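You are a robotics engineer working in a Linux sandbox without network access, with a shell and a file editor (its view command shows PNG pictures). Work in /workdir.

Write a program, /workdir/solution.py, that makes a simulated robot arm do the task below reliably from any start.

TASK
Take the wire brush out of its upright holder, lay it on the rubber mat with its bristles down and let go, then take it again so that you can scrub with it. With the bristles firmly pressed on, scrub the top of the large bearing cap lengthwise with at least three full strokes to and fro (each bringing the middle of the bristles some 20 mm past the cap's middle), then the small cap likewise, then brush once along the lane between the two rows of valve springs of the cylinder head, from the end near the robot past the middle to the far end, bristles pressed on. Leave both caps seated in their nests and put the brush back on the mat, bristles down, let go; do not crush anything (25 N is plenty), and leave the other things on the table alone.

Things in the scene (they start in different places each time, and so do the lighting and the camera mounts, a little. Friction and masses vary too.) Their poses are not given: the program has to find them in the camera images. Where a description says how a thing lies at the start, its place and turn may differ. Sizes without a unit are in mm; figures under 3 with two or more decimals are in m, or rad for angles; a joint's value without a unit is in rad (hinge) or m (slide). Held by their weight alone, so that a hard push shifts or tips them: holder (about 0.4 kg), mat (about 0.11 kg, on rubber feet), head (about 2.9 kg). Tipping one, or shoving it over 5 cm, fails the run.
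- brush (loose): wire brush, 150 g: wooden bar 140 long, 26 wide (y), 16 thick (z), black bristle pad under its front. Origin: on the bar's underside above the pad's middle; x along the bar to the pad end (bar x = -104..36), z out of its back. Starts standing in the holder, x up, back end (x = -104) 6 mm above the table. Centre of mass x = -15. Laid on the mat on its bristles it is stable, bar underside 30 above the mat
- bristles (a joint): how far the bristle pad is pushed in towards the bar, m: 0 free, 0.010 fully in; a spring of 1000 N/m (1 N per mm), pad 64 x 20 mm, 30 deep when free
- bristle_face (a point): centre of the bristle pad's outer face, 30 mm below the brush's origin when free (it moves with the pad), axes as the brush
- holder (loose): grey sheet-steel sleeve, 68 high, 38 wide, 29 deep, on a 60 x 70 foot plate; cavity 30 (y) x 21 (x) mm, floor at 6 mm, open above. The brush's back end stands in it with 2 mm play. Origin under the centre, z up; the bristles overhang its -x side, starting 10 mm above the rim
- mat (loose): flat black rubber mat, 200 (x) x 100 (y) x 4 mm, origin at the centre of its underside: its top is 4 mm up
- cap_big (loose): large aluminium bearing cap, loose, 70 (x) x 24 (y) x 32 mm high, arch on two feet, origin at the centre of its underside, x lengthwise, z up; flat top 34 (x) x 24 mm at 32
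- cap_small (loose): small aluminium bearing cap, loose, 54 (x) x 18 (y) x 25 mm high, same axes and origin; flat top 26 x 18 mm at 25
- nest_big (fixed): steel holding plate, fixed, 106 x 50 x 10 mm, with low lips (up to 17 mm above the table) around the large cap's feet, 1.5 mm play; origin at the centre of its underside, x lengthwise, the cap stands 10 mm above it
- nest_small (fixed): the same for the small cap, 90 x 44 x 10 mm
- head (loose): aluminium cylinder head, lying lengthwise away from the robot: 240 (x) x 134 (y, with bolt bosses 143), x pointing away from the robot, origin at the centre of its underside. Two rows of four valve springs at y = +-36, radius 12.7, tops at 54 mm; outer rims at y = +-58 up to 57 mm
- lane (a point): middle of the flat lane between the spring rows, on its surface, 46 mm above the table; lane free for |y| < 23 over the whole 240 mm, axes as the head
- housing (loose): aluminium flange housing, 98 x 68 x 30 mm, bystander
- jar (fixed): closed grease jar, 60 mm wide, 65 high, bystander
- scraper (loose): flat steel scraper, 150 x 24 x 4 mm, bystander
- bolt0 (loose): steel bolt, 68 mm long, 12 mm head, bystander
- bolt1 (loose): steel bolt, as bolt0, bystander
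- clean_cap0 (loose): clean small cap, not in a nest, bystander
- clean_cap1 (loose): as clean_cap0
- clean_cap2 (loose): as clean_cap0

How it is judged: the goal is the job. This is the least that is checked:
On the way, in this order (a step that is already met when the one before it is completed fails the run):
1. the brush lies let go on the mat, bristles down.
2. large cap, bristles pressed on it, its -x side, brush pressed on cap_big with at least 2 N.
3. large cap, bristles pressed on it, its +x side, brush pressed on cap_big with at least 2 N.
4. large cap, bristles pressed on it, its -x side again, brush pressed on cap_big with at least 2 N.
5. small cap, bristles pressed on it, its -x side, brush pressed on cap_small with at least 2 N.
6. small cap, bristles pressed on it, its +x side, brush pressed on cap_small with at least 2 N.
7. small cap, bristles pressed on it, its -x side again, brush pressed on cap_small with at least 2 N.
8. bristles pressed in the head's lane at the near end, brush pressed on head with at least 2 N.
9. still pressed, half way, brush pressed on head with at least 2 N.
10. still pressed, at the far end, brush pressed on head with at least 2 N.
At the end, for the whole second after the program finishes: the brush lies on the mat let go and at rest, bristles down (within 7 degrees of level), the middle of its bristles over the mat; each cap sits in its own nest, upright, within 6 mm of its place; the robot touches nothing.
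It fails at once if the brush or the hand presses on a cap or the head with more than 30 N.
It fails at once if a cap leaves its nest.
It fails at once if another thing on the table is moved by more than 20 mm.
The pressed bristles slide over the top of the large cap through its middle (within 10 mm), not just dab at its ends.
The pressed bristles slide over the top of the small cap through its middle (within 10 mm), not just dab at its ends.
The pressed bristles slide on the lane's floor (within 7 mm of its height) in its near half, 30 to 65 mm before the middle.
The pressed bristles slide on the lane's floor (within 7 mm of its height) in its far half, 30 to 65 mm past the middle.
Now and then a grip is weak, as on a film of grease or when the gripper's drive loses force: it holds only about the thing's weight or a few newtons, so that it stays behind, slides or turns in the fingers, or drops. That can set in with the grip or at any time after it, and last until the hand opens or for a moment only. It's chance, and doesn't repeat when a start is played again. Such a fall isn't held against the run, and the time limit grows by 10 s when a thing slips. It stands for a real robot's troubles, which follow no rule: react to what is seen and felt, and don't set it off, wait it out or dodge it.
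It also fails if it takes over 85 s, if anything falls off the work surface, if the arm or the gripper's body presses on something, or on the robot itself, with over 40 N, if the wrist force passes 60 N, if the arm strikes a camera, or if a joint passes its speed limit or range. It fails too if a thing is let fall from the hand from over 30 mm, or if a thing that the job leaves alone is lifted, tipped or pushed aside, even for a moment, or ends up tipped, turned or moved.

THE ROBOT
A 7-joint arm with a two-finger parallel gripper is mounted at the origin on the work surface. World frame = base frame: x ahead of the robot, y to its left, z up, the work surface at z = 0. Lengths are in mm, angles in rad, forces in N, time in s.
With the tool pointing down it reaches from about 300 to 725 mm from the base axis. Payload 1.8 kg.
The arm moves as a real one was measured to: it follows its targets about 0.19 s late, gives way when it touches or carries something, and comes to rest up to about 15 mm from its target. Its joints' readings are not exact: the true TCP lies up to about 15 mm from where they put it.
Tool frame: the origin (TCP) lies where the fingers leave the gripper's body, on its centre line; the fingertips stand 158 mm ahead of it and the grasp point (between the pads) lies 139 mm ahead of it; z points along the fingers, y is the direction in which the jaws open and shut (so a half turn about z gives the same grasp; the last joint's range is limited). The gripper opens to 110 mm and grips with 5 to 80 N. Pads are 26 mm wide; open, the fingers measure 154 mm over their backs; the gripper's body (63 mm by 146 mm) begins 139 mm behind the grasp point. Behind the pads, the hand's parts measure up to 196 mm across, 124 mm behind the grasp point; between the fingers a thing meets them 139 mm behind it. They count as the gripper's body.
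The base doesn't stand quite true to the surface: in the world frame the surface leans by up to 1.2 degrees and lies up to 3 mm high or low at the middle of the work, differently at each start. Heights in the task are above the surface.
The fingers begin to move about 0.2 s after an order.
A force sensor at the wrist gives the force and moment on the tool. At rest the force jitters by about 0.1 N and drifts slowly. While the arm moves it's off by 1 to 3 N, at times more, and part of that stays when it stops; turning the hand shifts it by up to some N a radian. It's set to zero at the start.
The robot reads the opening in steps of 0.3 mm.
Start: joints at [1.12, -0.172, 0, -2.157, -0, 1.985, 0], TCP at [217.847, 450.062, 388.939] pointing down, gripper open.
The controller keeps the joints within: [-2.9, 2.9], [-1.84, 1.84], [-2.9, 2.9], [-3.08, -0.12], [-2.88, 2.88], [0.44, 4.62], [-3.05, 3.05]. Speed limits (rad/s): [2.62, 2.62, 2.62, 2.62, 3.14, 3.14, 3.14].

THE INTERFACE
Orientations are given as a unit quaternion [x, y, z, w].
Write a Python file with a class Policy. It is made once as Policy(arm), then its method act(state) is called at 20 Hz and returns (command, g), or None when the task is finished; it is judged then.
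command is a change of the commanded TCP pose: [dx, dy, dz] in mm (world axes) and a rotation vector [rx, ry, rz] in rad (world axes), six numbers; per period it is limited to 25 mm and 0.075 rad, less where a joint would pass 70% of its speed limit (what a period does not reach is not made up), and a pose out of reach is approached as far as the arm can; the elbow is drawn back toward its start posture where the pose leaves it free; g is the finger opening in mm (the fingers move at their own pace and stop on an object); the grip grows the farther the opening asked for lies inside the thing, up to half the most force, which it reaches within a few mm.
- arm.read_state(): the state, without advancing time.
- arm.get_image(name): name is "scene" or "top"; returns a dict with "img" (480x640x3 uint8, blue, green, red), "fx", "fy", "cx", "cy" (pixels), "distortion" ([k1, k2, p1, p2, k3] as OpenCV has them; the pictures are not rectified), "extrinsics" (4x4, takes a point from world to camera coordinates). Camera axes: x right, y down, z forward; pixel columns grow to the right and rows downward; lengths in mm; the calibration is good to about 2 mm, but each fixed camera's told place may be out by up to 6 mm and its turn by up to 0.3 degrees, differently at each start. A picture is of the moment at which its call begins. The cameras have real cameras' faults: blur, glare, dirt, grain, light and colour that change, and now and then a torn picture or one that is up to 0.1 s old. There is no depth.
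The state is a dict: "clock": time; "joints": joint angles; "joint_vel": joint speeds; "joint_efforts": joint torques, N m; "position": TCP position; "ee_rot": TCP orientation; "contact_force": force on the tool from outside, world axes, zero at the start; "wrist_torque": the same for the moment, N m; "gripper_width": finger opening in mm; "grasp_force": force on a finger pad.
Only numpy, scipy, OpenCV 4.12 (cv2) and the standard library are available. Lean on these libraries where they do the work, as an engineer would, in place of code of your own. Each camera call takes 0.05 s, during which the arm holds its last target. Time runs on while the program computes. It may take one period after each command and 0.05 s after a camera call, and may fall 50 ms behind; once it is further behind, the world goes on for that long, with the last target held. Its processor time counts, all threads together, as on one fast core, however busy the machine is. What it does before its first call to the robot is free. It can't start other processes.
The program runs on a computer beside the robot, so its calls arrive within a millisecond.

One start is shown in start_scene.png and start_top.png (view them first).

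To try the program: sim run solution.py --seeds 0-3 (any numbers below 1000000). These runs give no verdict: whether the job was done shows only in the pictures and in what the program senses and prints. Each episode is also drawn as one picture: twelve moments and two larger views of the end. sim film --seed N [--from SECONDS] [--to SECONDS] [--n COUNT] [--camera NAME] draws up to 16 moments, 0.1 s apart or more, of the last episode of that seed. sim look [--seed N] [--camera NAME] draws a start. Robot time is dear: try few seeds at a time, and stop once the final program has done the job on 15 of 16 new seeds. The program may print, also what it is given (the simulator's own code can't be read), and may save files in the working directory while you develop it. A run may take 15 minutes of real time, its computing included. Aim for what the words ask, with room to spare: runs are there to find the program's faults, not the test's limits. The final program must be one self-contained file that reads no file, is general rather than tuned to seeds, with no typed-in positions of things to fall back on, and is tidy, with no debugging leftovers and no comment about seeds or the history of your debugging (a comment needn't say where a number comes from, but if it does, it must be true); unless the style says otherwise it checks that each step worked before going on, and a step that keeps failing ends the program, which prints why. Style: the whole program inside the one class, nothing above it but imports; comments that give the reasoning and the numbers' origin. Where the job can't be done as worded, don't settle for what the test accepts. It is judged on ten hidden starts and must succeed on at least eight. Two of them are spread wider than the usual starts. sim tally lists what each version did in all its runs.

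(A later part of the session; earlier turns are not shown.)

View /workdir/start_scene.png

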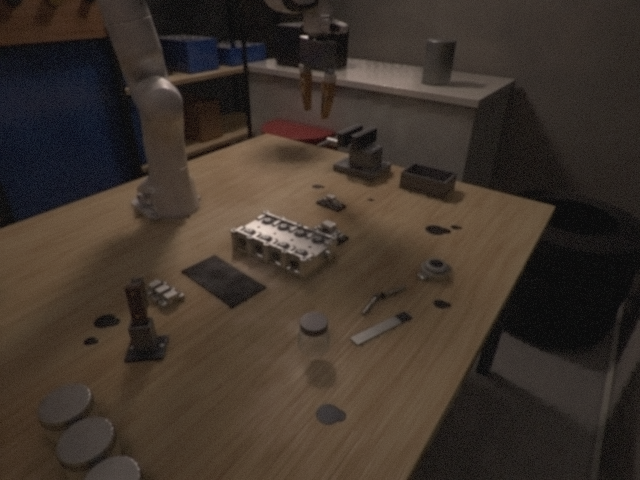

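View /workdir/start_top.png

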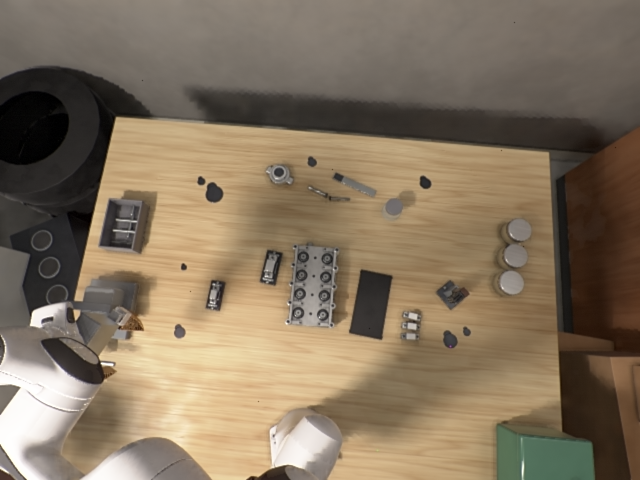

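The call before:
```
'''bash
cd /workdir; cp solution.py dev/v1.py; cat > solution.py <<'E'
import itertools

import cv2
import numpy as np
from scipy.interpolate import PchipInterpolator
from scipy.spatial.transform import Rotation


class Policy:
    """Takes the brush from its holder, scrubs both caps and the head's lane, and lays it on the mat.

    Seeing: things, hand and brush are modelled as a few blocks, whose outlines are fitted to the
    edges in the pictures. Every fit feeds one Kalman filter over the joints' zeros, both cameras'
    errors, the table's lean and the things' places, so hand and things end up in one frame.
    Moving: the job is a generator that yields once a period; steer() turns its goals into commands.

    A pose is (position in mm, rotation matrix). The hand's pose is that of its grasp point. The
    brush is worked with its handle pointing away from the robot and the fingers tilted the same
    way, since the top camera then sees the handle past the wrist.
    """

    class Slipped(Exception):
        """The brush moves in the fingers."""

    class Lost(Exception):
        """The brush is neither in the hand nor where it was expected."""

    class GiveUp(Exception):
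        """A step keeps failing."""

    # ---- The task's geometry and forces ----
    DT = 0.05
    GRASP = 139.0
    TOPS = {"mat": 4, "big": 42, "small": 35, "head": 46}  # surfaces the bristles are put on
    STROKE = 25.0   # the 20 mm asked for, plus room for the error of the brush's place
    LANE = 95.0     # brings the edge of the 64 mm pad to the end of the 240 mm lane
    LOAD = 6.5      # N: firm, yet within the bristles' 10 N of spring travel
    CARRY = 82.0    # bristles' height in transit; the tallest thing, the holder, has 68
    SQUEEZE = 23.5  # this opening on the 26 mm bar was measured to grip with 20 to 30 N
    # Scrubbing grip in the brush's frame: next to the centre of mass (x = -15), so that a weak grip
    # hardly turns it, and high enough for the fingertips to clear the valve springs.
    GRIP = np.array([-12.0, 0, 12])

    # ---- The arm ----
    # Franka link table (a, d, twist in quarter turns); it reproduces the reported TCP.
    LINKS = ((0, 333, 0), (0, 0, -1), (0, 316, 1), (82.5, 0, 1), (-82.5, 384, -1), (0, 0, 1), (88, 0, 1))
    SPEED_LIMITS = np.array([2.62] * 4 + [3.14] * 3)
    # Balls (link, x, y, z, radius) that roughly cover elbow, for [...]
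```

```text
seed 9: ran (54.05 s, 0.4 s of it while the program computed)
  peaks (forces smoothed over 0.04 s; joint_speed as a share of its limit): {'wrist_N': 8.1, 'joint_speed': 0.5}
  printed:
    0.75  > show_hand
    4.30  ~hand scene 86 [ 1.6 -0.4] 0.46 0.14
    4.30  ~hand top 57 [-5.  4.] 0.42 0.16
    4.30  > take_from_holder
    7.60  ~hand scene 61 [ 5. -2.] 0.44 0.16
    10.75  > lay_down
    15.40  > look_at_brush
    15.95  ~hand scene 81 [-0.7 -1. ] 0.50 0.24
    15.95  ~brush [ 7.5  0.3 -0. ] [0.  0.  0.4] 0.44 0.28
    15.95  ~brush [-0.  -0.8  0. ] [-0.6 -0.  -1.3] 0.39 0.28
    15.95  > take_lying
    18.45  > arrive
    21.60  ~hand scene 65 [0.3 5.6] 0.36 0.22
    21.60  ~brush [-3.3  0.   1.8] [-0.   0.5  0. ] 0.56 0.27
    21.60  ~hand top 14 [4.3 0.6] 0.41 0.23
    21.60  > work_on/touch_down
    23.70  ~touch big [ 1.   0.4 -4.1] 2.10
    30.10 WORK big x -24.85 26.12 |y| 2.59 F [4.2 6.  7.3] lev -1.97 -3.75 grip 20.20 [-8.1  0.   9. ]
    30.10  > arrive
    32.30  ~hand scene 66 [2.3 1.3] 0.29 0.22
    32.30  ~brush [-0.6  0.   0.5] [0. 0. 0.] 0.51 0.25
    32.30  ~hand top 25 [-2.  -4.3] 0.45 0.21
    32.30  > work_on/touch_down
    34.30  ~touch small [ 1.4  0.4 -1.4] 2.45
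    39.30 WORK small x -24.55 25.39 |y| 1.74 F [4.2 5.8 7.2] lev 1.24 -0.45 grip 20.56 [-7.5  0.   8.6]
    39.30  > arrive
    41.60  ~hand scene 69 [-1.  -1.3] 0.39 0.24
    41.60  ~brush [ 0.6 -0.  -2.5] [0. 0. 0.] 0.61 0.29
    41.60  ~hand top 23 [ 0.3 -1.7] 0.49 0.20
    41.60  > work_on/touch_down
    43.25  ~touch head [ 1.6  0.8 -1.7] 2.70
    46.80 WORK head x -89.33 96.59 |y| 2.02 F [4.1 5.6 6.4] lev 1.21 -1.36 grip 20.43 [-8.1 -0.  11.1]
    46.80  > arrive
    49.15  ~hand scene 80 [1.  1.9] 0.52 0.28
    49.15  ~brush [ 0.3 -0.   1.3] [0.  1.7 0. ] 0.50 0.23
    49.15  ~hand top 50 [-1.4 -2.3] 0.41 0.22
    49.15  > put_down/touch_down
    51.20  ~touch mat [ 0.3 -0.  -0. ] 2.16
    51.70  > look_at_brush
    52.00  ~hand scene 80 [-0.3 -2. ] 0.45 0.22
    52.00  ~brush [ 2.3 -2.1  0. ] [0. 0. 0.] 0.44 0.25
    52.00  ~brush [14.3  9.6 -6. ] [2.  0.  4.8] 0.36 0.23
    52.00  > 
    END 52.8 0345ae [ 0.2  0.2  0.1 -0.2  0.7 -0.6  0.2] [-1.3 -0.1 -0.2]
seed 10: ran (52.96 s, 0.31 s of it while the program computed)
  peaks (forces smoothed over 0.04 s; joint_speed as a share of its limit): {'wrist_N': 7.73, 'joint_speed': 0.57}
  printed:
    0.71  > show_hand
    4.31  ~hand scene 86 [ 3.4 -0.3] 0.43 0.12
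    4.31  ~hand top 55 [-5.3  5. ] 0.42 0.17
    4.31  > take_from_holder
    7.11  ~hand scene 79 [ 3.7 -1.4] 0.39 0.17
    9.81  > lay_down
    14.56  > look_at_brush
    15.26  ~hand scene 79 [0.7 0.7] 0.49 0.24
    15.26  ~brush [ 1.   0.9 -0. ] [ 0.  -0.   0.9] 0.45 0.29
    15.26  ~brush [-5.3  0.2  2.3] [-0.4  0.  -0.9] 0.42 0.30
    15.26  > take_lying
    17.26  > arrive
    20.21  ~hand scene 66 [-0.4  4.7] 0.32 0.22
    20.21  ~brush [0.9 0.  0.3] [-0.   1.5  0. ] 0.48 0.23
    20.21  ~hand top 42 [ 1. -4.] 0.54 0.24
    20.21  > work_on/touch_down
    22.21  ~touch big [ 1.6 -0.  -2.4] 2.44
    27.21 WORK big x -25.11 25.54 |y| 2.17 F [4.3 5.8 7. ] lev 0.25 -2.15 grip 20.39 [-13.    0.   10.7]
    27.21  > arrive
    29.46  ~hand scene 66 [-1.3  0.3] 0.37 0.23
    29.46  ~brush [-1.5  0.   3.5] [-0.  -2.8 -0. ] 0.43 0.23
    29.46  ~hand top 15 [-0.3  1.7] 0.42 0.23
    29.46  > work_on/touch_down
    31.61  ~touch small [1.3 0.5 0.1] 2.13
    38.01 WORK small x -25.06 25.96 |y| 2.72 F [4.3 6.1 7.4] lev 2.46 1.06 grip 20.41 [-11.2   0.    7.8]
    38.01  > arrive
    40.71  ~hand scene 70 [0.7 0.7] 0.41 0.22
    40.71  ~brush [ 1.2 -0.  -1.4] [0.  1.7 0. ] 0.55 0.26
    40.71  ~hand top 23 [ 2.7 -2.7] 0.55 0.21
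    40.71  > work_on/touch_down
    42.21  ~touch head [ 0.7  0.4 -0. ] 2.56
    45.76 WORK head x -89.59 96.63 |y| 1.71 F [4.1 5.7 6.7] lev 2.58 1.86 grip 20.52 [-12.6  -0.    8.8]
    45.76  > arrive
    48.21  ~hand scene 76 [-0.3 -0.3] 0.45 0.28
    48.21  ~brush [ 0.5  0.  -0.1] [ 0.   0.5 -0. ] 0.48 0.24
    48.21  ~hand top 48 [-1. -1.] 0.44 0.21
    48.21  > put_down/touch_down
    50.11  ~touch mat [0.2 0.5 0.9] 2.51
    50.61  > look_at_brush
    50.91  ~hand scene 78 [ 0.  -0.7] 0.49 0.23
    50.91  ~hand top 26 [ 1.3 -1. ] 0.42 0.24
    50.91  ~brush [ 0.5 -1.5 -0. ] [-0.   0.  -0.4] 0.45 0.28
    50.91  ~brush [-5.5 -2.4  2.3] [-0.9  0.  -2.1] 0.38 0.27
    50.91  > 
    END 51.7 95f2cc [ 0.  -0.1  0.3 -0.6  0.5 -0.1  0.1] [-0.2 -0.4  0.6]
seed 9 drawn, picture: /workdir/pics/film_32_9.png
seed 10 drawn, picture: /workdir/pics/film_32_10.png
2 run
```

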